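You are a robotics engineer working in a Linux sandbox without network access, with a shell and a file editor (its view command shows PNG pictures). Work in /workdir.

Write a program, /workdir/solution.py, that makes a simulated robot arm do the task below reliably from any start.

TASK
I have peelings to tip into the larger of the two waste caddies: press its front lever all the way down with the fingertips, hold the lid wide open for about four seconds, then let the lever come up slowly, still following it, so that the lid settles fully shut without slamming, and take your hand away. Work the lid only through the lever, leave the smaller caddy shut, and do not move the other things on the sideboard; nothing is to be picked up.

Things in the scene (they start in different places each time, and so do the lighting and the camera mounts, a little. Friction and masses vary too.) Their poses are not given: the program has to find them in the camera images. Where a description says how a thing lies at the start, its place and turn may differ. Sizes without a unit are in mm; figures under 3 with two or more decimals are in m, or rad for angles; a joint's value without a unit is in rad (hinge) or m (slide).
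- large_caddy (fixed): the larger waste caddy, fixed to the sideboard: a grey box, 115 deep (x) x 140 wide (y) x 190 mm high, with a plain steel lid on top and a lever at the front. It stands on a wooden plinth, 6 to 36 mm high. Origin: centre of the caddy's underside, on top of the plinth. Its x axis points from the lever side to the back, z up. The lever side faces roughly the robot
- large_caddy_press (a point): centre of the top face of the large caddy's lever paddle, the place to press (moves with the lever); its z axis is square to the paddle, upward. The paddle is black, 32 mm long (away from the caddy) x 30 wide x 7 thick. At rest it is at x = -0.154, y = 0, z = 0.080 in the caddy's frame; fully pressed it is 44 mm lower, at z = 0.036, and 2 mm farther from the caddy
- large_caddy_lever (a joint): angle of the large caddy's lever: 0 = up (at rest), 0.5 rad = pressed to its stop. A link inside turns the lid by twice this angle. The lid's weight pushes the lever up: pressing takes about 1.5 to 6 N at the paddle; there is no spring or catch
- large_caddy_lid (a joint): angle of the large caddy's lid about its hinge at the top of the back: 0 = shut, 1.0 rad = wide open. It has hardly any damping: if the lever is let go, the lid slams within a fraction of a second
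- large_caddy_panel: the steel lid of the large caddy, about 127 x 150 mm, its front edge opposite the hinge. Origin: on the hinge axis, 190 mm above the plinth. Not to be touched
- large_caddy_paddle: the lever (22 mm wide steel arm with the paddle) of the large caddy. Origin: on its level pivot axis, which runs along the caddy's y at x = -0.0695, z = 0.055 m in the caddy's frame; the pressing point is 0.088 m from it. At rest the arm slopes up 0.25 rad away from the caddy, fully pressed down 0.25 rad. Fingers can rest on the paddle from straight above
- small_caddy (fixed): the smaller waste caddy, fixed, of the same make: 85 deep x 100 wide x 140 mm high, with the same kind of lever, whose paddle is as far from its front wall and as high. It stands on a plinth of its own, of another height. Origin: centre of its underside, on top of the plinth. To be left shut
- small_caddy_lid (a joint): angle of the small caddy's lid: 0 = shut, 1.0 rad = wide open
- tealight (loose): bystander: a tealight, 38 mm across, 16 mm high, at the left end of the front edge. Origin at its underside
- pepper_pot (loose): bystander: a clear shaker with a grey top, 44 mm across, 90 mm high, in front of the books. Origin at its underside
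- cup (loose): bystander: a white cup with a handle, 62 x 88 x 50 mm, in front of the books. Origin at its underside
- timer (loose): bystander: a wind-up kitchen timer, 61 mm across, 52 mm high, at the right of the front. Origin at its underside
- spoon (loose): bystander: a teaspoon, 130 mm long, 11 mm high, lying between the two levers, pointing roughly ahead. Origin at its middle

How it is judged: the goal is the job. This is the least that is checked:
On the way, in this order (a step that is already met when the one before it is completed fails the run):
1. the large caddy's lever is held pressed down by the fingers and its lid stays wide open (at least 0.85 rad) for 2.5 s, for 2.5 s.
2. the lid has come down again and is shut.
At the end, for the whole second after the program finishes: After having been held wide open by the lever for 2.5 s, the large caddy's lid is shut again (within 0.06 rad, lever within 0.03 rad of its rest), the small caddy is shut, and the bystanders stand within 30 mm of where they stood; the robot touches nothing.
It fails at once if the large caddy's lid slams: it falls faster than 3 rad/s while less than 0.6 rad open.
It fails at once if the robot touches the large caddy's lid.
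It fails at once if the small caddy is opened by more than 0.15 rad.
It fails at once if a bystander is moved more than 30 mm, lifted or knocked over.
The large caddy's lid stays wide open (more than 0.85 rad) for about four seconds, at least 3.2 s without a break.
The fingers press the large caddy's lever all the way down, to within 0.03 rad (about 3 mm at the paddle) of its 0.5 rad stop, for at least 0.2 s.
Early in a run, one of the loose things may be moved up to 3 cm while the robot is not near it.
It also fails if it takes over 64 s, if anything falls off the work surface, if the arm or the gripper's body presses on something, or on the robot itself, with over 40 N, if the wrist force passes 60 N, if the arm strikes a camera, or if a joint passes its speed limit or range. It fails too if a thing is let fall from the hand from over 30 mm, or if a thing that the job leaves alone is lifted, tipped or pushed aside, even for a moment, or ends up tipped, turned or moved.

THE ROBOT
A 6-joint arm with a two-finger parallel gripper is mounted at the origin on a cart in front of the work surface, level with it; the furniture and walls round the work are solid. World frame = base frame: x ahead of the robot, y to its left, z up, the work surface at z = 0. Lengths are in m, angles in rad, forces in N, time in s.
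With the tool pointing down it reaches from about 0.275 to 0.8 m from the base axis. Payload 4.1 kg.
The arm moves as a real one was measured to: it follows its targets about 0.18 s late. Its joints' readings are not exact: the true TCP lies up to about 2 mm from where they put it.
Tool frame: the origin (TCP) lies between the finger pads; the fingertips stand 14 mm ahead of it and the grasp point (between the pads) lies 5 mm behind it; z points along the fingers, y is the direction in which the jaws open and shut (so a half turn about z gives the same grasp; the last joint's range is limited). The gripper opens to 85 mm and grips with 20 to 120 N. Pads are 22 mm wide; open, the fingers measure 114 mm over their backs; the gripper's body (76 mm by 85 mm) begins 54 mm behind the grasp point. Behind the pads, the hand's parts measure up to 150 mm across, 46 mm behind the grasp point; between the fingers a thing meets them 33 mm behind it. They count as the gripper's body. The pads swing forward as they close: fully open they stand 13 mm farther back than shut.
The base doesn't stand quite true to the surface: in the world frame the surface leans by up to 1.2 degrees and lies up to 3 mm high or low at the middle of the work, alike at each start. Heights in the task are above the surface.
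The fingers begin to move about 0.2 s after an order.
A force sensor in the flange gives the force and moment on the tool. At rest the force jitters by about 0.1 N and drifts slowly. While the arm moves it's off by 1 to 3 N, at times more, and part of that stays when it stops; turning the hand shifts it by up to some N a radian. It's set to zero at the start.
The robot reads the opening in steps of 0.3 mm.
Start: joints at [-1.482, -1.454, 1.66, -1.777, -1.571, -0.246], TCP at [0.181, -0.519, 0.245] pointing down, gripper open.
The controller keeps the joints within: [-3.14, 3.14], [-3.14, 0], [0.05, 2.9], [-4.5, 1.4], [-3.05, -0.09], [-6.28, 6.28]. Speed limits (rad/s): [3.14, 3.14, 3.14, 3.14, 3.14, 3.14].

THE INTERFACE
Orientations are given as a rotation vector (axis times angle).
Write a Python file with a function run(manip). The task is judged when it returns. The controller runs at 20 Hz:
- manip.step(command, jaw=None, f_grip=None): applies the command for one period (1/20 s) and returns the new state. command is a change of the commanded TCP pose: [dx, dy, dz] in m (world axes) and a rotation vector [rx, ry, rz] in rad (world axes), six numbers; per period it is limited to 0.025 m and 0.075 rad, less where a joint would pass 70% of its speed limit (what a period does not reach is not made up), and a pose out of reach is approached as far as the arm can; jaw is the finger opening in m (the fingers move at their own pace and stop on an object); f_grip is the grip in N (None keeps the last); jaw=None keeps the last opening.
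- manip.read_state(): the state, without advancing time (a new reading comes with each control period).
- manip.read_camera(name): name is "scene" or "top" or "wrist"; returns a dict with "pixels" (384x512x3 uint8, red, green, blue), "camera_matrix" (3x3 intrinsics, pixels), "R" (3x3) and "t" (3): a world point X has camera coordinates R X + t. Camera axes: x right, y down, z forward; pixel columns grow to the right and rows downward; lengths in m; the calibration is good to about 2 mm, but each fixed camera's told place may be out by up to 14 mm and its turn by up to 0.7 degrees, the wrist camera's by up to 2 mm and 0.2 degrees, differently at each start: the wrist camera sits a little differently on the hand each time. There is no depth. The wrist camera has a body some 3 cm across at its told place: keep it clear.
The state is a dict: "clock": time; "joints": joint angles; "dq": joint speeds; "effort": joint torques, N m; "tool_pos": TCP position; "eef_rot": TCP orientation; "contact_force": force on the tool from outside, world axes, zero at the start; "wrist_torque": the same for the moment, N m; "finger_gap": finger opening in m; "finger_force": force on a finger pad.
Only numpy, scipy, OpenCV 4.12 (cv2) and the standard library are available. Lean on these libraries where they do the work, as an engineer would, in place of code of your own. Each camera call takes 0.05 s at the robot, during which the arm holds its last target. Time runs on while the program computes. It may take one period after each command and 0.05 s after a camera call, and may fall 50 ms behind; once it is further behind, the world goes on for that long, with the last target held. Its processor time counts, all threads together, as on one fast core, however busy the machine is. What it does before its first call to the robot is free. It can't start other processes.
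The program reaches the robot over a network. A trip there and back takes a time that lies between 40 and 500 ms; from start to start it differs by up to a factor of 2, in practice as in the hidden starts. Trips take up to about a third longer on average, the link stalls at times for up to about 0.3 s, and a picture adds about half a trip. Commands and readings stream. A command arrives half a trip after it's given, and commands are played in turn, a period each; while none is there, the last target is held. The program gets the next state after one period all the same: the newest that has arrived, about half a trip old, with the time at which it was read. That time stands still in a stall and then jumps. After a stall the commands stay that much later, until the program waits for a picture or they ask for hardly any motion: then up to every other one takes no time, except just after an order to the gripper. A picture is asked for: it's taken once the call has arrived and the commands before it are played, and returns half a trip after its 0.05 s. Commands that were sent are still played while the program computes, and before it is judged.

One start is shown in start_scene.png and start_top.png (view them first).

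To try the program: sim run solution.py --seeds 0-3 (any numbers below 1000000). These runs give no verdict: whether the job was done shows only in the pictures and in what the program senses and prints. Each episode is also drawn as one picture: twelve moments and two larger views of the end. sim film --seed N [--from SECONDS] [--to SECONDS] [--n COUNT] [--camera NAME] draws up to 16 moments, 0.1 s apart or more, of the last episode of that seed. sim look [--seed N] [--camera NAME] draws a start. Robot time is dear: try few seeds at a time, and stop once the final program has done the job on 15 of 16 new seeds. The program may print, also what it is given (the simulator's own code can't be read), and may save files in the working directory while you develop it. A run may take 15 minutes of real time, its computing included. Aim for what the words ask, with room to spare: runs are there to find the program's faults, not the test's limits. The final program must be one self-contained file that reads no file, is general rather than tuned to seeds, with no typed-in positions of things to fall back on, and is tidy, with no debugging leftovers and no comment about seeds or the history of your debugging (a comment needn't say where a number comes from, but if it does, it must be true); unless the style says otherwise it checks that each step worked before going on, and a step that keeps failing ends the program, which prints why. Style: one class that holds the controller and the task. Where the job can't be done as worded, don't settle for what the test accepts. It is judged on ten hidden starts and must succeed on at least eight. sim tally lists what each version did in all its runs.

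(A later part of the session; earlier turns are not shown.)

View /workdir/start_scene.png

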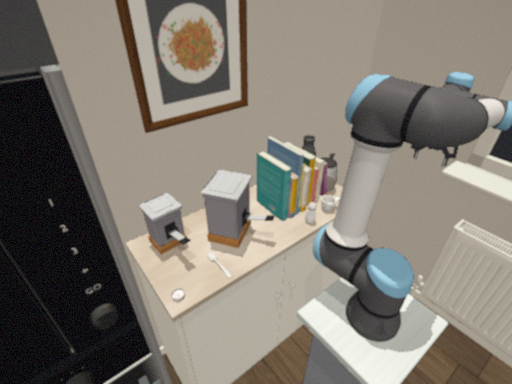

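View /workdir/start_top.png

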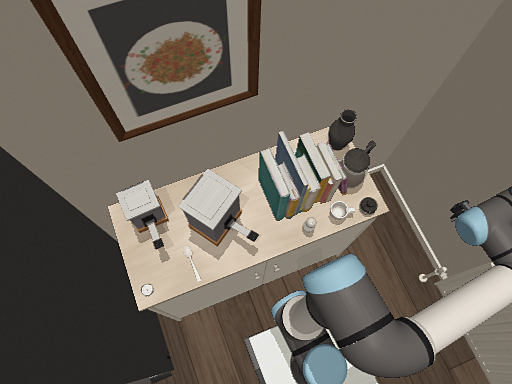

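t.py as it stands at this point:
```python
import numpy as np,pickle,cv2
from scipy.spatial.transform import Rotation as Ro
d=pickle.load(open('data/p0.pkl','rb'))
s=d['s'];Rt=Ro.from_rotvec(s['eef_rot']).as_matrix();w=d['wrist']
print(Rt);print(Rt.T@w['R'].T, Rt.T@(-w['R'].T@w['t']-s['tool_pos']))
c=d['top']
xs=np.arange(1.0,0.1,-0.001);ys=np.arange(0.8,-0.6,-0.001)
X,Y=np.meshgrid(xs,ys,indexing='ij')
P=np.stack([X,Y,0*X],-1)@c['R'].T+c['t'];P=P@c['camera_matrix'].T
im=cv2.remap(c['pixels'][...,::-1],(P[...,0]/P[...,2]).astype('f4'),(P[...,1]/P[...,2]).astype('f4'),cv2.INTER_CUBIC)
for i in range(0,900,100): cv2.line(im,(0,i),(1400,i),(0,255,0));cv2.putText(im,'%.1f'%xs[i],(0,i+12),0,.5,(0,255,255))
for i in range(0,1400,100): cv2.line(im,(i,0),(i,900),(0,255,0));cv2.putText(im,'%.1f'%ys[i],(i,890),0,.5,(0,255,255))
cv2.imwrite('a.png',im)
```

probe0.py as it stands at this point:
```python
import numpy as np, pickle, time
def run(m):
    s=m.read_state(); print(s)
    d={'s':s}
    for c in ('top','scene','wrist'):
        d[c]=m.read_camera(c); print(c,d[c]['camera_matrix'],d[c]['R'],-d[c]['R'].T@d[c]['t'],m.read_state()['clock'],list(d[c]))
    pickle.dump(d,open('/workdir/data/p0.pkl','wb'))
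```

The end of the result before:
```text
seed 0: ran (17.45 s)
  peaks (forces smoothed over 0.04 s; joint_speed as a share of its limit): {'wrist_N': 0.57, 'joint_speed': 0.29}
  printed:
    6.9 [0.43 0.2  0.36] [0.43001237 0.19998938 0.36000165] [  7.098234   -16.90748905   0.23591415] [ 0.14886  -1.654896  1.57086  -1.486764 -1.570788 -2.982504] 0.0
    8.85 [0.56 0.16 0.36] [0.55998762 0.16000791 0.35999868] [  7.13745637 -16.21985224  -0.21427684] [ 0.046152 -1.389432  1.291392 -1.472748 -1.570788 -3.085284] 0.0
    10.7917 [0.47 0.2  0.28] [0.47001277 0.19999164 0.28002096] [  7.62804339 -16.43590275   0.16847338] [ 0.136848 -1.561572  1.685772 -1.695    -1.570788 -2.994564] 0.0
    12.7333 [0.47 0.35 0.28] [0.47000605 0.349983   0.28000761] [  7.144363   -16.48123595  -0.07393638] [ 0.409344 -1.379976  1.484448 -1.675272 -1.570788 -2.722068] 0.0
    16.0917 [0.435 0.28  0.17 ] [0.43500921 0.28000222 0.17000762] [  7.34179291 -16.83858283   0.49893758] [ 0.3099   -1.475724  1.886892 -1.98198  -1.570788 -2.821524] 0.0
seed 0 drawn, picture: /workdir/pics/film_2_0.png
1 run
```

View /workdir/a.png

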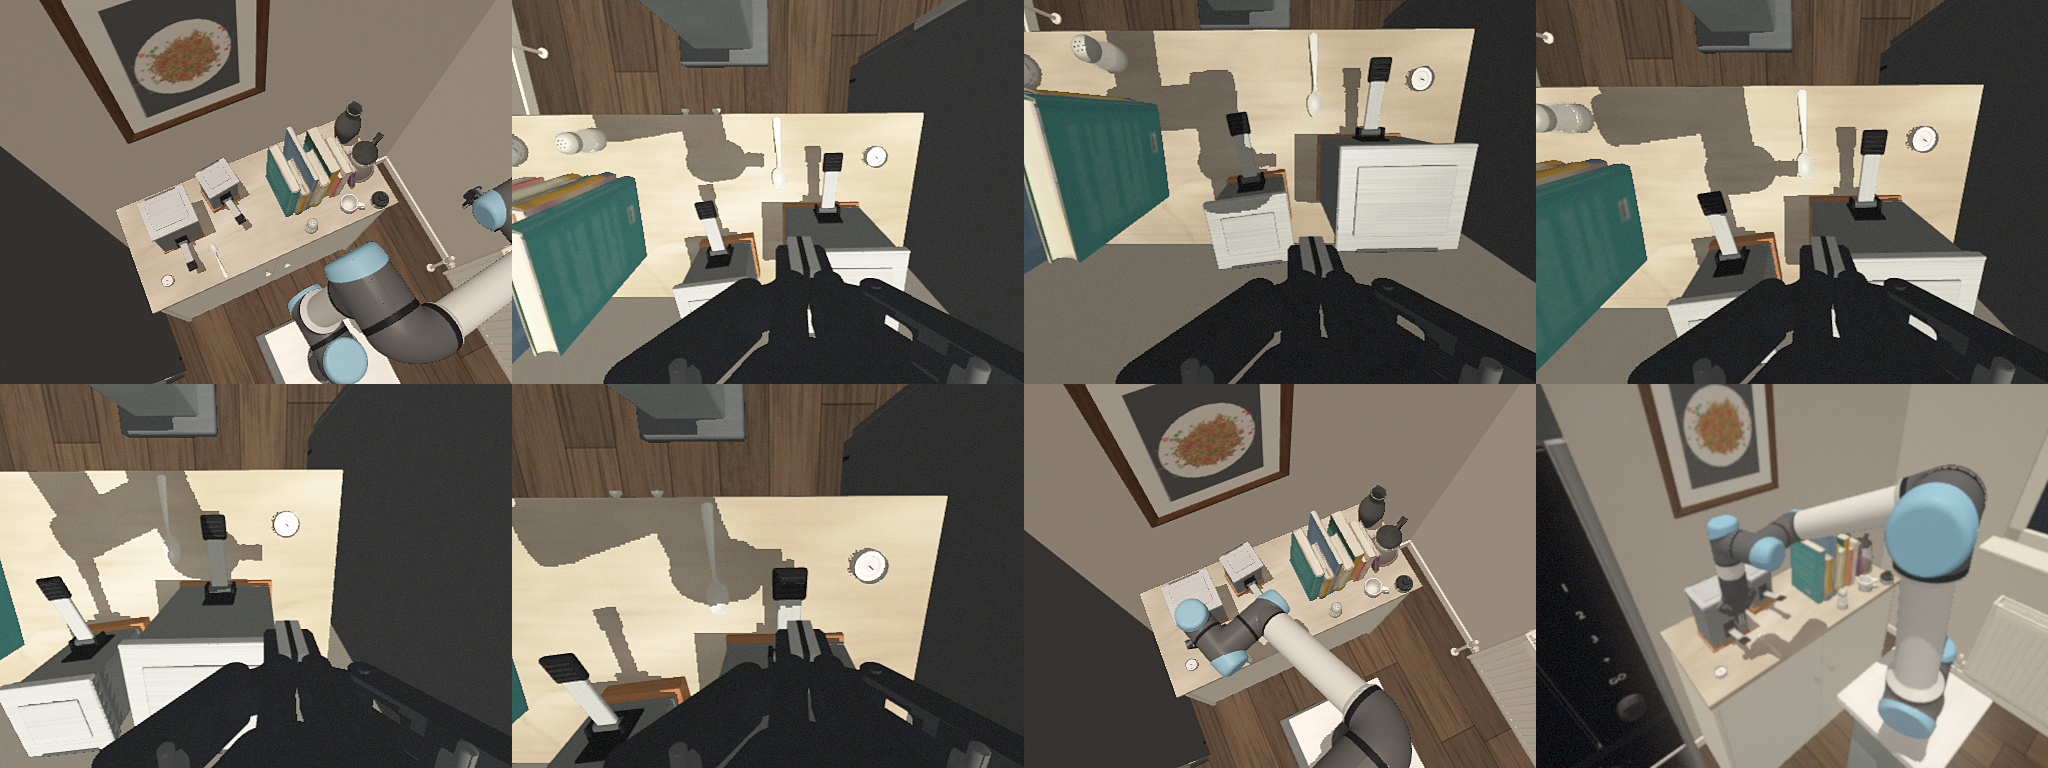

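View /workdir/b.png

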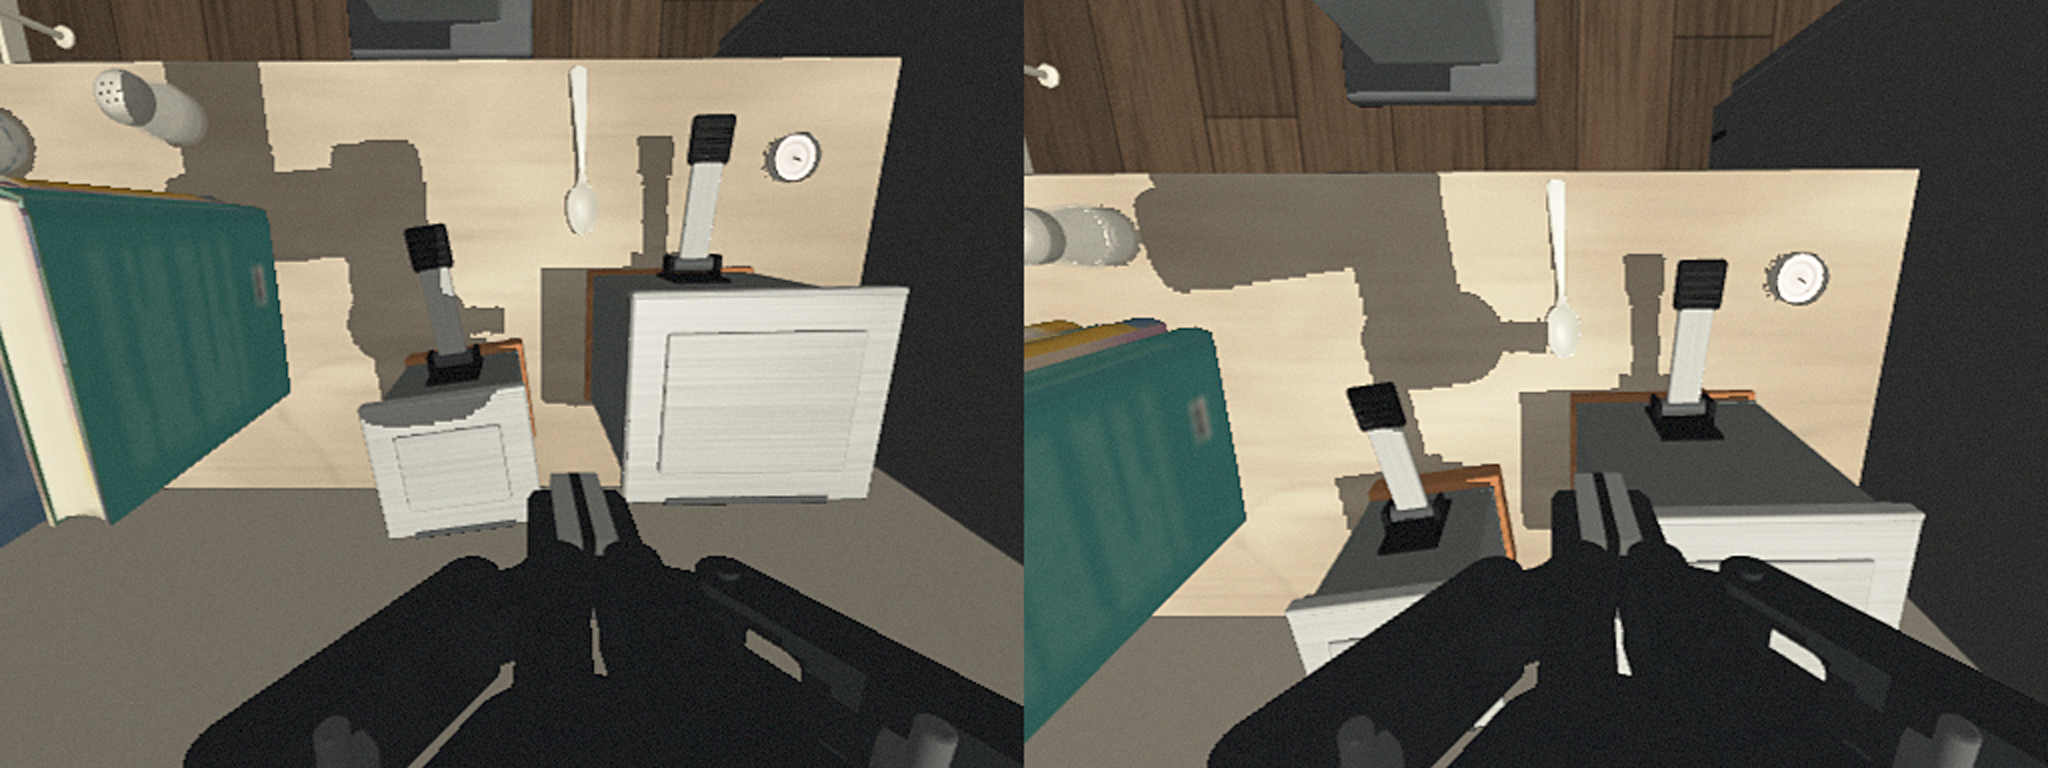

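```bash
cd /workdir; cat > t.py <<'E'
import pickle,cv2,numpy as np
l,p=pickle.load(open('data/p1.pkl','rb'))
def tri(*obs):
    A=np.zeros((3,3));b=np.zeros(3)
    for i,u,v in obs:
        c=p[i][1];o=-c['R'].T@c['t'];d=c['R'].T@np.linalg.solve(c['camera_matrix'],[u,v,1]);d/=np.linalg.norm(d)
        M=np.eye(3)-np.outer(d,d);A+=M;b+=M@o
    return np.linalg.solve(A,b).round(4)
print('lid FL',tri((2,907/2,288/2),(3,(1924-1024)/2,515/2)))
print('pad',tri((2,713/2,138/2),(3,(1701-1024)/2,284/2),(4,213,143),(5,278,200)))
print('small pad',tri((2,429/2,247/2),(3,(1377-1024)/2,406/2),(4,52,204),(5,52,285)))
print('table FL',tri((2,901/2,58/2),(3,(1918-1024)/2,170/2),(4,343,86),(5,435,112)))
print('fridge floor',tri((1,338,82),(3,345,54),(4,309,56),(5,331,72)))
print('book top front',tri((1,28,194),(2,14,98)))
I=[cv2.resize(p[i][1]['pixels'][v-50:v+110,u-60:u+60,::-1],None,fx=4,fy=4,interpolation=cv2.INTER_NEAREST) for i,u,v in[(2,356,69),(3,338,142),(4,213,143),(5,278,200)]]
cv2.imwrite('a.png',(255*(np.hstack(I)/255)**.6).astype('u1'))
F=np.array([s['contact_force'] for q,s in l]);print(F[::10,2].round(1))
print(np.array([s['clock'] for q,s in l])[:40])
E
python3 t.py
```

View /workdir/a.png

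View /workdir/pics/film_2_0.png

```text
lid FL [0.5175 0.3551 0.2016]
pad [0.428  0.2811 0.0878]
small pad [0.4972 0.084  0.1055]
table FL [ 0.3597  0.4583 -0.0033]
fridge floor [ 0.2425  0.4821 -0.5498]
book top front [ 0.4632 -0.16    0.1242]
[ 0.1 -0.8 -0.9 -0.5 -0.5 -1.2  0.8 -0.7  0.9 -0.4  0.4  1.1 -0.4 -0.2
 -0.1  0.4  0.4  0.4  0.  -0.7  0.4 -1.3 -0.3  0.1  0.2 -0.1  1.2  0.1
  0.2]
[0.2083 0.2667 0.2667 0.375  0.4083 0.4583 0.525  0.575  0.6083 0.6667
 0.7083 0.7583 0.8083 0.875  0.925  0.9583 1.025  1.0667 1.1083 1.175
 1.2083 1.2667 1.3167 1.35   1.4083 1.4667 1.5    1.575  1.6083 1.675
 1.7167 1.7667 1.825  1.8667 1.9167 1.975  2.0083 2.075  2.1167 2.175 ]
```

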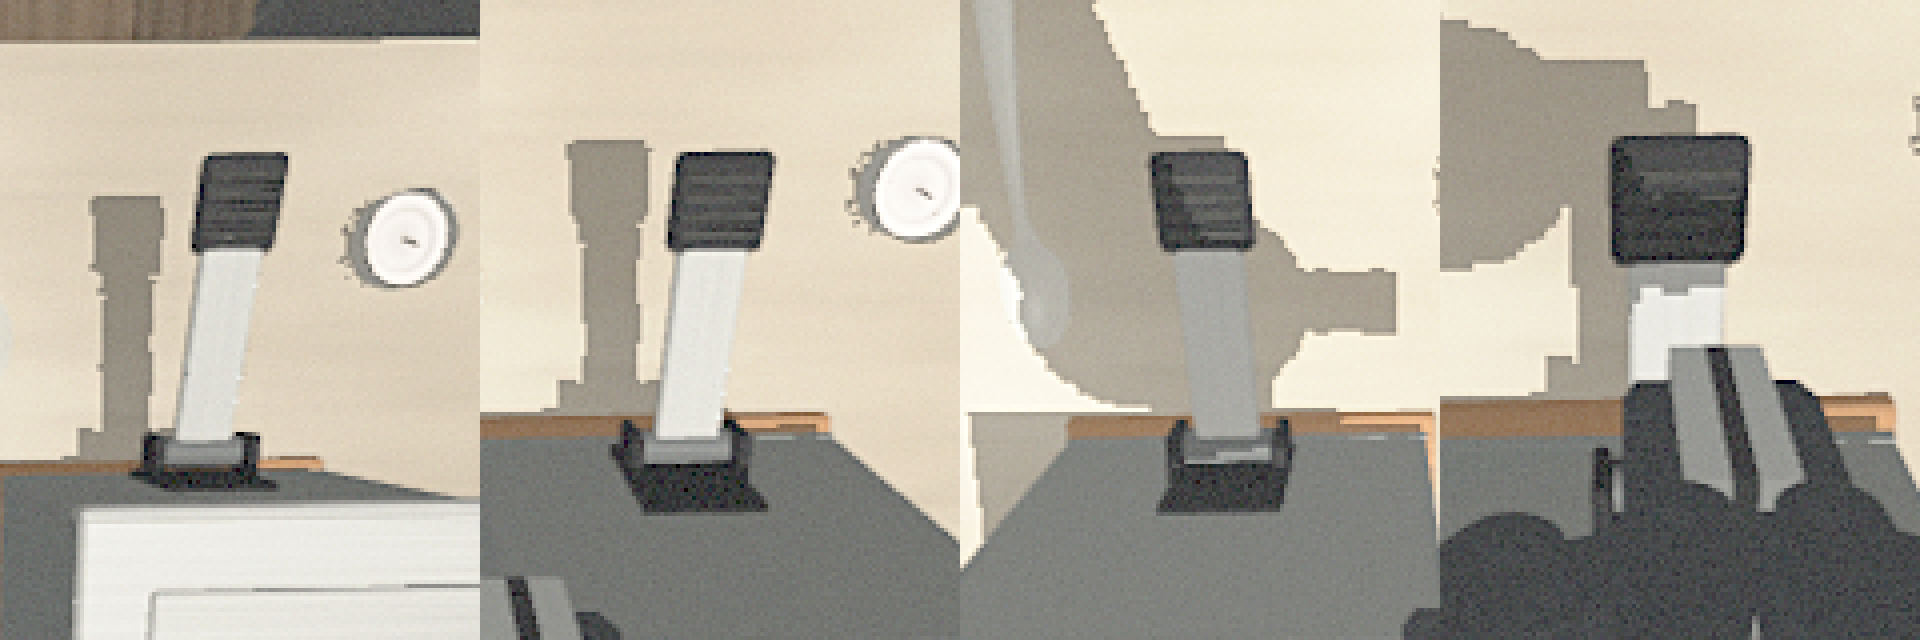

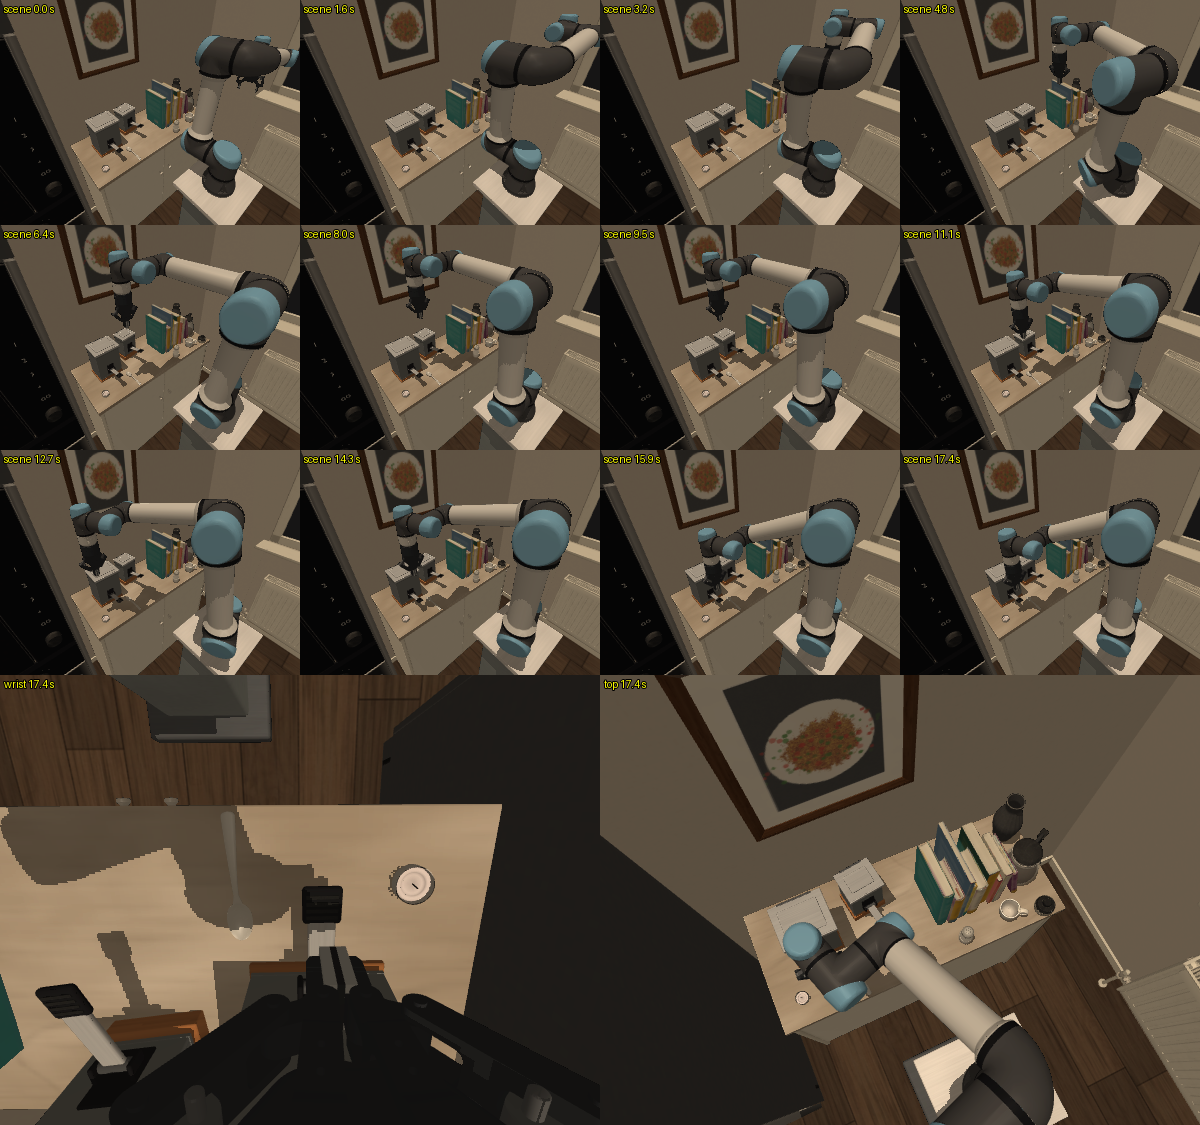

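```bash
cd /workdir; cat > solution.py <<'E'
"""Open the larger waste caddy by its lever, hold it open, and let it shut gently.

The caddies are found by matching a model of their edges, first in the top camera
and then in the wrist camera.  The shut fingertips press the paddle from above until
the force sensor feels the lever's stop, and follow the lever slowly up again.

A caddy's pose is (x, y, z, yaw) of its origin in the world frame.
"""
import cv2
import numpy as np
from scipy.optimize import least_squares, minimize
from scipy.spatial.transform import Rotation

PERIOD = 0.05

# Caddies: depth, width and height of the box, and what their lids and levers share.
LARGE = (0.115, 0.140, 0.190)
SMALL = (0.085, 0.100, 0.140)
PLINTH = (0.006, 0.036)
LID_MARGIN = (0.012, 0.010)         # the lid's excess over the box's depth and width
LID_THICKNESS = 0.005
PIVOT_AHEAD, PIVOT_HEIGHT = 0.012, 0.055
LEVER_LENGTH, LEVER_SLOPE, LEVER_STOP = 0.088, 0.25, 0.5
PADDLE = (0.032, 0.030, 0.007)
ARM = (0.054, 0.022, 0.004)         # the stretch of steel arm in view behind the paddle

# Where a caddy is searched for: x, y and yaw, as (from, to, step).
SEARCH = ((0.40, 0.80, 0.007), (-0.48, 0.48, 0.007), (-0.84, 0.84, 0.07))
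DIRECTIONS = 12                     # edge directions told apart
FINGER_ROW = 228                    # the hand hides wrist-picture rows below this one


class CaddyTask:
    """The arm's controller, the perception and the steps of the job."""

    # ---------------------------------------------------------------- model

    @staticmethod
    def to_world(pose, points):
        return Rotation.from_euler("z", pose[3]).apply(points) + pose[:3]

    @staticmethod
    def lever_boxes(caddy, angle=0.0):
        """Paddle and arm as (centre, axes, size) in the caddy's frame."""
        axes = Rotation.from_euler("y", LEVER_SLOPE - angle).as_matrix()
        pivot = np.array([-caddy[0] / 2 - PIVOT_AHEAD, 0.0, PIVOT_HEIGHT])
        arm_middle = LEVER_LENGTH - PADDLE[0] / 2 - ARM[0] / 2
        return [(pivot - LEVER_LENGTH * axes[:, 0], axes, PADDLE),
                (pivot - arm_middle * axes[:, 0], axes, ARM)]

    @staticmethod
    def lid_box(caddy, angle=0.0):
        """The lid as (centre, axes, size) in the caddy's frame."""
        axes = Rotation.from_euler("y", angle).as_matrix()
        size = (caddy[0] + LID_MARGIN[0], caddy[1] + LID_MARGIN[1], LID_THICKNESS)
        hinge = np.array([size[0] / 2, 0.0, caddy[2]])
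        return hinge + axes @ [-size[0] / 2, 0.0, size[2] / 2], axes, size

    @staticmethod
    def outline(box, count, eye=None, ends=True):
        """Points on a flat box's outline as seen from `eye`, and the outward normals.

        Without an eye, this is the outline of its top face.
        """
        centre, axes, size = box
        half = np.array(size) / 2
        points, normals = [], []
        for axis in (0, 1) if ends else (1,):
            for sign in (-1, 1):
                normal = sign * axes[:, axis]
                middle = centre + half[axis] * normal
                side_seen = eye is not None and (eye - middle) @ normal > 0
                middle = middle + (-1 if side_seen else 1) * half[2] * axes[:, 2]
                along = np.linspace(-0.75, 0.75, count) * half[1 - axis]
                points.append(middle + np.outer(along, axes[:, 1 - axis]))
                normals.append(np.tile(normal, (count, 1)))
        return np.vstack(points), np.vstack(normals)

    def caddy_edges(self, caddy):
        """Points and normals of the outlines of a shut caddy's lid, paddle and arm."""
        paddle, arm = self.lever_boxes(caddy)
        parts = [self.outline(self.lid_box(caddy), 8), self.outline(paddle, 4),
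                 self.outline(arm, 4, ends=False)]
        return tuple(np.vstack(part) for part in zip(*parts))

    # ----------------------------------------------------------- perception

    @staticmethod
    def make_view(picture, last_row=None):
        """A picture's projection matrix, log image and edge strength by direction."""
        image = np.log(picture["pixels"].astype(np.float32) + 12.0)
        smooth = cv2.GaussianBlur(image, (0, 0), 0.8)
        gx = cv2.Sobel(smooth, cv2.CV_32F, 1, 0, scale=1 / 8)
        gy = cv2.Sobel(smooth, cv2.CV_32F, 0, 1, scale=1 / 8)
        xx, xy, yy = (cv2.transform(g, np.ones((1, 3))) for g in (gx * gx, gx * gy, gy * gy))
        size = np.sqrt(xx + yy)
        direction = np.arctan2(2 * xy, xx - yy) / 2
        strength = size / (size + 0.06)
        if last_row is not None:
            strength[last_row:] = 0.0
        edges = [strength * np.cos(direction - np.float32(k * np.pi / DIRECTIONS)) ** 8
                 for k in range(DIRECTIONS)]
        return {"P": picture["camera_matrix"] @ np.column_stack([picture["R"], picture["t"]]),
                "eye": -picture["R"].T @ picture["t"],
                "grey": cv2.GaussianBlur(picture["pixels"].mean(2, dtype=np.float32), (0, 0), 0.6),
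                "edges": [cv2.GaussianBlur(e, (0, 0), 0.8) for e in edges],
                "last_row": last_row or image.shape[0]}

    @staticmethod
    def project(view, points):
        h = points @ view["P"][:, :3].T + view["P"][:, 3]
        return h[:, :2] / h[:, 2:]

    def project_edges(self, view, pose, points, normals):
        """Pixels of outline points, and the outline's outward normals in the picture."""
        tangents = np.cross([0.0, 0.0, 1.0], normals)
        pixels = self.project(view, self.to_world(pose, points))
        along = self.project(view, self.to_world(pose, points + 0.01 * tangents)) - pixels
        along /= np.linalg.norm(along, axis=1, keepdims=True)
        return pixels, np.column_stack([-along[:, 1], along[:, 0]])

    def edge_scores(self, view, edges, places, yaw):
        """How well the picture's edges bear out a model at each of `places` (0 to 1)."""
        _, across = self.project_edges(view, np.append(places.mean(0), yaw), *edges)
        bins = np.rint(np.arctan2(across[:, 1], across[:, 0]) * DIRECTIONS / np.pi)
        offsets = Rotation.from_euler("z", yaw).apply(edges[0]) @ view["P"][:, :3].T
        origins = np.float32(view["P"][:, :3] @ places.T + view["P"][:, 3:])
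        total = np.zeros(len(places), np.float32)
        for offset, k in zip(np.float32(offsets), bins.astype(int) % DIRECTIONS):
            u, v, w = (origins + offset[:, None])[:, None]
            total += cv2.remap(view["edges"][k], u / w, v / w, cv2.INTER_LINEAR)[0]
        return total / len(offsets)

    def grid_scores(self, views, edges, xs, ys, zs, yaws):
        """The best pose, over `yaws`, at each place of a grid, and its score."""
        places = np.stack(np.meshgrid(xs, ys, zs), -1).reshape(-1, 3)
        scores = np.array([np.mean([self.edge_scores(v, edges, places, yaw) for v in views], 0)
                           for yaw in yaws])
        return np.column_stack([places, np.asarray(yaws)[scores.argmax(0)]]), scores.max(0)

    def search_near(self, views, edges, pose, reach, step):
        """The best pose within `reach` of `pose`, on a grid and then on a finer one."""
        reach, step = np.array(reach), np.array(step)
        for _ in range(2):
            axes = [p + s * np.arange(-n, n + 1)
                    for p, s, n in zip(pose, step, np.rint(reach / step))]
            poses, scores = self.grid_scores(views, edges, *axes)
            pose, reach, step = poses[scores.argmax()], np.minimum(step, reach), step / 3
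        return pose, float(scores.max())

    def find_caddies(self, view):
        """(pose, score) of the large and of the small caddy in an overall view."""
        xs, ys, yaws = (np.arange(*axis) for axis in SEARCH)
        found = []
        for caddy in (LARGE, SMALL):
            edges = self.caddy_edges(caddy)
            poses, scores = self.grid_scores([view], edges, xs, ys, [np.mean(PLINTH)], yaws)
            peaks = []
            for _ in range(4):
                peak = poses[scores.argmax()]
                peaks.append(self.search_near([view], edges, peak, (0.006, 0.006, 0.015, 0.07),
                                              (0.003, 0.003, 0.015, 0.07)))
                scores[np.linalg.norm(poses[:, :2] - peak[:2], axis=1) < 0.04] = 0.0
            found.append(peaks)
        pairs = [(large, small) for large in found[0] for small in found[1]
                 if np.linalg.norm(large[0][:2] - small[0][:2]) > (LARGE[1] + SMALL[1]) / 2]
        self.dbg = found
        return max(pairs, key=lambda pair: pair[0][1] + pair[1][1])
E
cat > cal.py <<'E'
import cv2,numpy as np,pickle
c0=pickle.load(open('/workdir/data/p0.pkl','rb'))['top']
sift=cv2.SIFT_create(contrastThreshold=0.02)
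def feats(im):
    m=np.zeros(im.shape[:2],'u1');m[:330,:430]=255
    return sift.detectAndCompute(cv2.equalizeHist(cv2.cvtColor(im,cv2.COLOR_RGB2GRAY)),m)
k0,d0=feats(c0['pixels'])
def load(s):
    im=cv2.imread(f'/workdir/looks/top_{s}.png')[...,::-1].copy();k,d=feats(im)
    ms=[a for a,b in cv2.BFMatcher().knnMatch(d0,d,k=2) if a.distance<.8*b.distance]
    A,_=cv2.estimateAffinePartial2D(np.float32([k0[m.queryIdx].pt for m in ms]),np.float32([k[m.trainIdx].pt for m in ms]),ransacReprojThreshold=3)
    return dict(c0,pixels=im,camera_matrix=np.vstack([A,[0,0,1]])@c0['camera_matrix'])
E
cat > t_top.py <<'E'
import sys,time,cv2,numpy as np,cal,solution as S
cv2.setNumThreads(1)
T=S.CaddyTask.__new__(S.CaddyTask);I=[]
a,b=map(int,sys.argv[1:3])
for s in range(a,b):
    c=cal.load(s);t=time.time();v=T.make_view(c);L,Sm=T.find_caddies(v);t=time.time()-t
    pad=T.to_world(L[0],[-.154,0,.08])
    print(s,'%.1fs'%t,L[0].round(3),'%.2f %.2f'%(L[1],Sm[1]),'pad',pad.round(3),[[round(x[1],2) for x in f] for f in getattr(T,'dbg',[])])
    im=cv2.resize(c['pixels'][...,::-1],None,fx=1.3,fy=1.3)
    for cad,p,col in((S.LARGE,L[0],(0,0,255)),(S.SMALL,Sm[0],(255,0,0))):
        for u in T.project(v,T.to_world(p,T.caddy_edges(cad)[0])):cv2.circle(im,tuple(int(x) for x in (u+.5)*1.3),1,col,-1)
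    I.append(im[150:420,110:400])
cv2.imwrite('a.png',np.vstack([np.hstack(I[r:r+8]) for r in range(0,len(I),8)]))
E
OMP_NUM_THREADS=1 python3 t_top.py 0 40
```

View /workdir/a.png

```text
0 0.5s [ 0.591  0.281  0.001 -0.   ] 0.58 0.61 pad [0.437 0.281 0.081] [[0.58, 0.35, 0.34, 0.33], [0.61, 0.35, 0.32, 0.33]]
1 0.5s [ 0.64   0.067 -0.004 -0.093] 0.61 0.57 pad [0.487 0.081 0.076] [[0.61, 0.32, 0.35, 0.32], [0.57, 0.36, 0.36, 0.35]]
2 0.4s [ 0.573  0.345  0.001 -0.537] 0.58 0.56 pad [0.441 0.424 0.081] [[0.58, 0.35, 0.33, 0.33], [0.56, 0.41, 0.34, 0.35]]
3 0.5s [0.629 0.118 0.016 0.35 ] 0.64 0.62 pad [0.484 0.065 0.096] [[0.64, 0.36, 0.32, 0.33], [0.62, 0.37, 0.37, 0.36]]
4 0.5s [ 0.655  0.247  0.026 -0.21 ] 0.68 0.57 pad [0.504 0.279 0.106] [[0.68, 0.44, 0.32, 0.36], [0.57, 0.38, 0.36, 0.34]]
5 0.5s [ 0.626  0.056  0.011 -0.047] 0.62 0.57 pad [0.472 0.063 0.091] [[0.62, 0.34, 0.34, 0.36], [0.57, 0.38, 0.37, 0.35]]
6 0.5s [ 0.532  0.245 -0.004  0.117] 0.59 0.63 pad [0.379 0.227 0.076] [[0.59, 0.34, 0.33, 0.31], [0.63, 0.36, 0.37, 0.36]]
7 0.5s [ 0.605  0.094  0.011 -0.187] 0.59 0.54 pad [0.454 0.123 0.091] [[0.59, 0.35, 0.35, 0.32], [0.54, 0.39, 0.37, 0.34]]
8 0.5s [ 0.601  0.291 -0.004  0.047] 0.66 0.61 pad [0.447 0.284 0.076] [[0.66, 0.36, 0.34, 0.31], [0.61, 0.37, 0.33, 0.35]]
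9 0.5s [0.646 0.093 0.001 0.14 ] 0.67 0.60 pad [0.494 0.072 0.081] [[0.67, 0.4, 0.36, 0.33], [0.6, 0.4, 0.37, 0.37]]
10 0.5s [ 0.602  0.266  0.021 -0.117] 0.57 0.55 pad [0.449 0.284 0.101] [[0.57, 0.32, 0.32, 0.31], [0.55, 0.34, 0.33, 0.32]]
11 0.5s [ 0.601  0.311  0.001 -0.303] 0.64 0.54 pad [0.454 0.357 0.081] [[0.64, 0.35, 0.34, 0.33], [0.54, 0.34, 0.37, 0.35]]
12 0.4s [ 0.598  0.094  0.001 -0.047] 0.62 0.63 pad [0.444 0.101 0.081] [[0.62, 0.39, 0.32, 0.32], [0.63, 0.38, 0.38, 0.35]]
13 0.5s [ 0.573  0.056 -0.004 -0.513] 0.59 0.63 pad [0.439 0.132 0.076] [[0.59, 0.34, 0.32, 0.31], [0.63, 0.35, 0.34, 0.29]]
14 0.5s [ 0.64   0.063 -0.004  0.21 ] 0.60 0.62 pad [0.489 0.031 0.076] [[0.6, 0.33, 0.36, 0.34], [0.62, 0.36, 0.36, 0.34]]
15 0.4s [ 0.584  0.284 -0.004 -0.56 ] 0.61 0.57 pad [0.454 0.366 0.076] [[0.61, 0.33, 0.31, 0.31], [0.57, 0.45, 0.36, 0.37]]
16 0.5s [ 0.623  0.056 -0.004 -0.047] 0.61 0.64 pad [0.469 0.063 0.076] [[0.61, 0.35, 0.35, 0.34], [0.64, 0.37, 0.4, 0.34]]
17 0.5s [0.578 0.286 0.001 0.187] 0.57 0.58 pad [0.427 0.257 0.081] [[0.57, 0.34, 0.36, 0.32], [0.58, 0.35, 0.35, 0.32]]
18 0.5s [ 0.588  0.047 -0.004 -0.14 ] 0.55 0.57 pad [0.436 0.068 0.076] [[0.55, 0.35, 0.32, 0.32], [0.57, 0.36, 0.32, 0.32]]
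19 0.5s [ 0.563  0.08   0.001 -0.49 ] 0.53 0.53 pad [0.427 0.152 0.081] [[0.53, 0.32, 0.33, 0.32], [0.53, 0.37, 0.31, 0.33]]
20 0.5s [ 0.584  0.045  0.001 -0.117] 0.58 0.64 pad [0.431 0.063 0.081] [[0.58, 0.31, 0.31, 0.32], [0.64, 0.36, 0.35, 0.33]]
21 0.5s [ 0.66   0.321  0.016 -0.28 ] 0.66 0.58 pad [0.512 0.364 0.096] [[0.66, 0.36, 0.34, 0.36], [0.58, 0.38, 0.36, 0.33]]
22 0.4s [ 0.613  0.05   0.011 -0.327] 0.63 0.63 pad [0.467 0.099 0.091] [[0.63, 0.38, 0.41, 0.34], [0.63, 0.39, 0.37, 0.37]]
23 0.4s [ 0.553  0.31   0.001 -0.07 ] 0.63 0.63 pad [0.399 0.321 0.081] [[0.63, 0.35, 0.33, 0.31], [0.63, 0.35, 0.32, 0.32]]
24 0.4s [ 0.627  0.066  0.011 -0.023] 0.65 0.63 pad [0.473 0.07  0.091] [[0.65, 0.39, 0.38, 0.35], [0.63, 0.38, 0.4, 0.36]]
25 0.4s [ 0.532  0.295  0.001 -0.373] 0.61 0.60 pad [0.389 0.351 0.081] [[0.61, 0.35, 0.33, 0.32], [0.6, 0.4, 0.34, 0.35]]
26 0.4s [ 0.528  0.271 -0.004 -0.023] 0.57 0.54 pad [0.374 0.275 0.076] [[0.57, 0.35, 0.32, 0.32], [0.54, 0.38, 0.37, 0.3]]
27 0.4s [ 0.661  0.031 -0.004 -0.07 ] 0.63 0.62 pad [0.507 0.042 0.076] [[0.63, 0.34, 0.37, 0.33], [0.62, 0.38, 0.29, 0.34]]
28 0.4s [ 0.66   0.338  0.006 -0.303] 0.69 0.65 pad [0.513 0.384 0.086] [[0.69, 0.38, 0.33, 0.4], [0.65, 0.39, 0.38, 0.36]]
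29 0.5s [ 0.573  0.208  0.006 -0.093] 0.58 0.58 pad [0.42  0.222 0.086] [[0.58, 0.39, 0.37, 0.35], [0.58, 0.37, 0.37, 0.3]]
30 0.4s [ 0.588  0.217 -0.004 -0.117] 0.59 0.55 pad [0.435 0.235 0.076] [[0.59, 0.39, 0.35, 0.34], [0.55, 0.37, 0.34, 0.33]]
31 0.4s [ 0.636  0.025  0.011 -0.023] 0.68 0.63 pad [0.482 0.029 0.091] [[0.68, 0.39, 0.39, 0.37], [0.63, 0.41, 0.37, 0.36]]
32 0.4s [ 0.601  0.109  0.006 -0.   ] 0.60 0.56 pad [0.447 0.109 0.086] [[0.6, 0.42, 0.37, 0.42], [0.56, 0.38, 0.37, 0.34]]
33 0.4s [ 0.586  0.072  0.016 -0.   ] 0.53 0.57 pad [0.432 0.072 0.096] [[0.53, 0.34, 0.35, 0.35], [0.57, 0.39, 0.33, 0.35]]
34 0.4s [ 0.567  0.302 -0.009  0.093] 0.59 0.56 pad [0.414 0.288 0.071] [[0.59, 0.35, 0.36, 0.33], [0.56, 0.35, 0.34, 0.37]]
35 0.4s [0.592 0.022 0.011 0.257] 0.60 0.56 pad [ 0.443 -0.017  0.091] [[0.6, 0.31, 0.33, 0.31], [0.56, 0.36, 0.35, 0.32]]
36 0.4s [ 0.593  0.208  0.006 -0.327] 0.64 0.59 pad [0.447 0.257 0.086] [[0.64, 0.35, 0.34, 0.35], [0.59, 0.35, 0.32, 0.32]]
37 0.4s [ 0.577  0.079  0.001 -0.117] 0.58 0.56 pad [0.424 0.097 0.081] [[0.58, 0.35, 0.36, 0.37], [0.56, 0.38, 0.36, 0.35]]
38 0.4s [ 0.64   0.284 -0.004  0.047] 0.58 0.57 pad [0.486 0.277 0.076] [[0.58, 0.35, 0.35, 0.32], [0.57, 0.36, 0.36, 0.33]]
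39 0.4s [ 0.609  0.125 -0.004  0.21 ] 0.61 0.64 pad [0.458 0.093 0.076] [[0.61, 0.38, 0.35, 0.34], [0.64, 0.38, 0.37, 0.37]]
```

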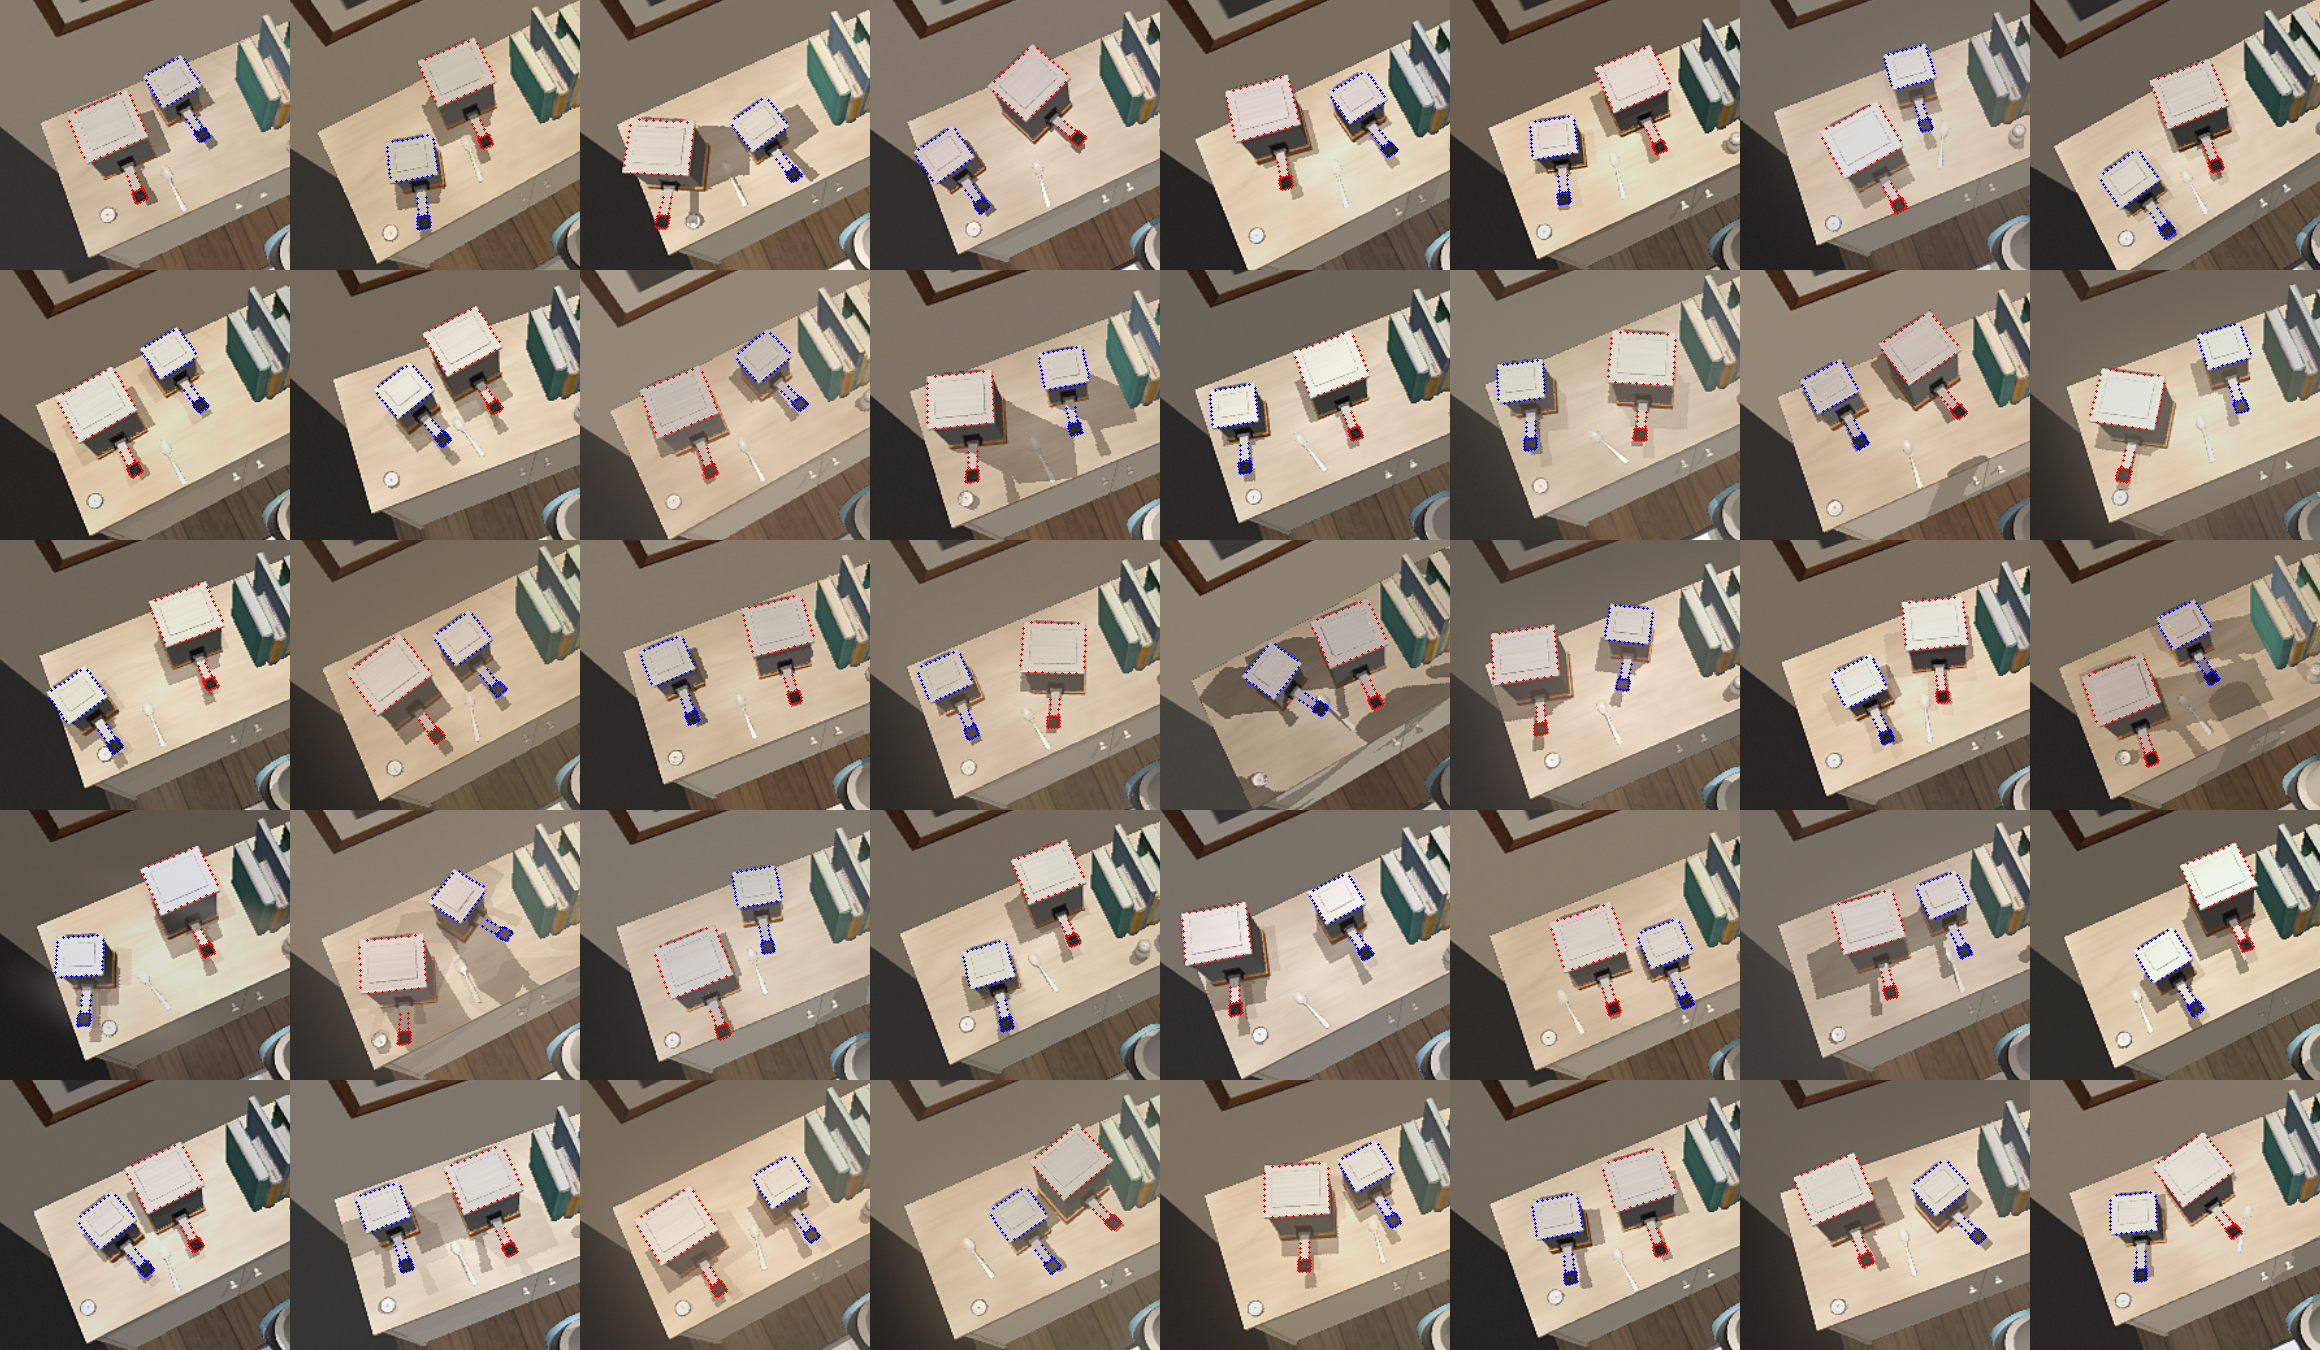

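```bash
cd /workdir; time (for s in $(seq 40 159); do p=$(sim look --seed $s --camera top | awk '{print $2}'); mv $p looks/top_$s.png; done); OMP_NUM_THREADS=1 python3 t_top.py 40 160 > top.txt; python3 - <<'E'
import re,numpy as np
R=[]
for l in open('top.txt'):
    n=[float(x) for x in re.findall(r'-?\d+\.?\d*',l)];R.append(n[:19])
R=np.array(R);np.set_printoptions(suppress=True,linewidth=200)
print(R.min(0));print(R.max(0))
o=np.argsort(R[:,9]);print(R[o[:8],:11]);print(R[o[-5:],:11])
E
```

```bash
cd /workdir; cat > t.py <<'E'
import pickle,cv2,numpy as np
l,p=pickle.load(open('data/p1.pkl','rb'))
def ray(i,u,v):
    c=p[i][1];return -c['R'].T@c['t'],c['R'].T@np.linalg.solve(c['camera_matrix'],[u,v,1])
def onz(i,u,v,z=0):
    o,d=ray(i,u,v);return (o+d*(z-o[2])/d[2]).round(3)
def ony(i,u,v,y):
    o,d=ray(i,u,v);return (o+d*(y-o[1])/d[1]).round(3)
print('book foot',onz(2,133,105),onz(2,145,196),onz(3,(1212-1024)/2,167),onz(3,(1246-1024)/2,260))
print('book top',ony(2,17,99,-.068),ony(2,55,261,-.068))
print('back',onz(2,100,244))
# cabinet/wall vertical edge
for i,u,v in((2,437,235),(2,511,282),(3,(1908-1024)/2,300),(3,(2040-1024)/2,372)):
    o,d=ray(i,u,v);print((o+d*(0.745-o[0])/d[0]).round(3))
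E
python3 t.py
```

```text
[40.     0.4    0.528  0.031 -0.009 -0.49   0.53   0.48   0.374  0.001  0.071  0.53   0.29   0.27   0.26   0.48   0.31   0.29   0.27 ]
[159.      0.8     0.672   0.366   0.026   0.583   0.68    0.69    0.519   0.391   0.106   0.68    0.46    0.43    0.4     0.69    0.46    0.43    0.39 ]
[[ 73.      0.6     0.601   0.086  -0.004   0.583   0.66    0.64    0.472   0.001   0.076]
 [ 78.      0.5     0.578   0.074   0.011   0.467   0.61    0.6     0.44    0.005   0.091]
 [134.      0.4     0.616   0.061  -0.004   0.303   0.61    0.57    0.469   0.015   0.076]
 [ 88.      0.4     0.638   0.031   0.006   0.093   0.68    0.61    0.485   0.017   0.086]
 [152.      0.6     0.597   0.034   0.001  -0.023   0.64    0.65    0.443   0.038   0.081]
 [132.      0.4     0.648   0.071   0.016   0.21    0.61    0.61    0.497   0.039   0.096]
 [151.      0.5     0.63    0.056  -0.009   0.093   0.54    0.52    0.477   0.042   0.071]
 [157.      0.5     0.587   0.031   0.006  -0.07    0.62    0.58    0.433   0.042   0.086]]
[[150.      0.5     0.601   0.347   0.001  -0.117   0.67    0.61    0.448   0.365   0.081]
 [111.      0.5     0.577   0.358  -0.004  -0.117   0.6     0.56    0.424   0.376   0.076]
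 [131.      0.4     0.633   0.321   0.016  -0.397   0.67    0.6     0.491   0.38    0.096]
 [112.      0.5     0.602   0.34    0.011  -0.303   0.63    0.53    0.455   0.386   0.091]
 [146.      0.5     0.587   0.338   0.026  -0.35    0.56    0.59    0.442   0.391   0.106]]

real	8m22.:00s
user	0m4.741s
sys	0m2.177s
```

```text
book foot [ 0.47  -0.073 -0.   ] [ 0.638 -0.076  0.   ] [ 0.473 -0.073  0.   ] [ 0.64  -0.077  0.   ]
book top [ 0.468 -0.068  0.24 ] [ 0.627 -0.068  0.249]
back [ 0.741 -0.184  0.   ]
[ 0.745  0.532 -0.032]
[0.745 0.543 0.133]
[ 0.745  0.537 -0.015]
[0.745 0.532 0.133]
```

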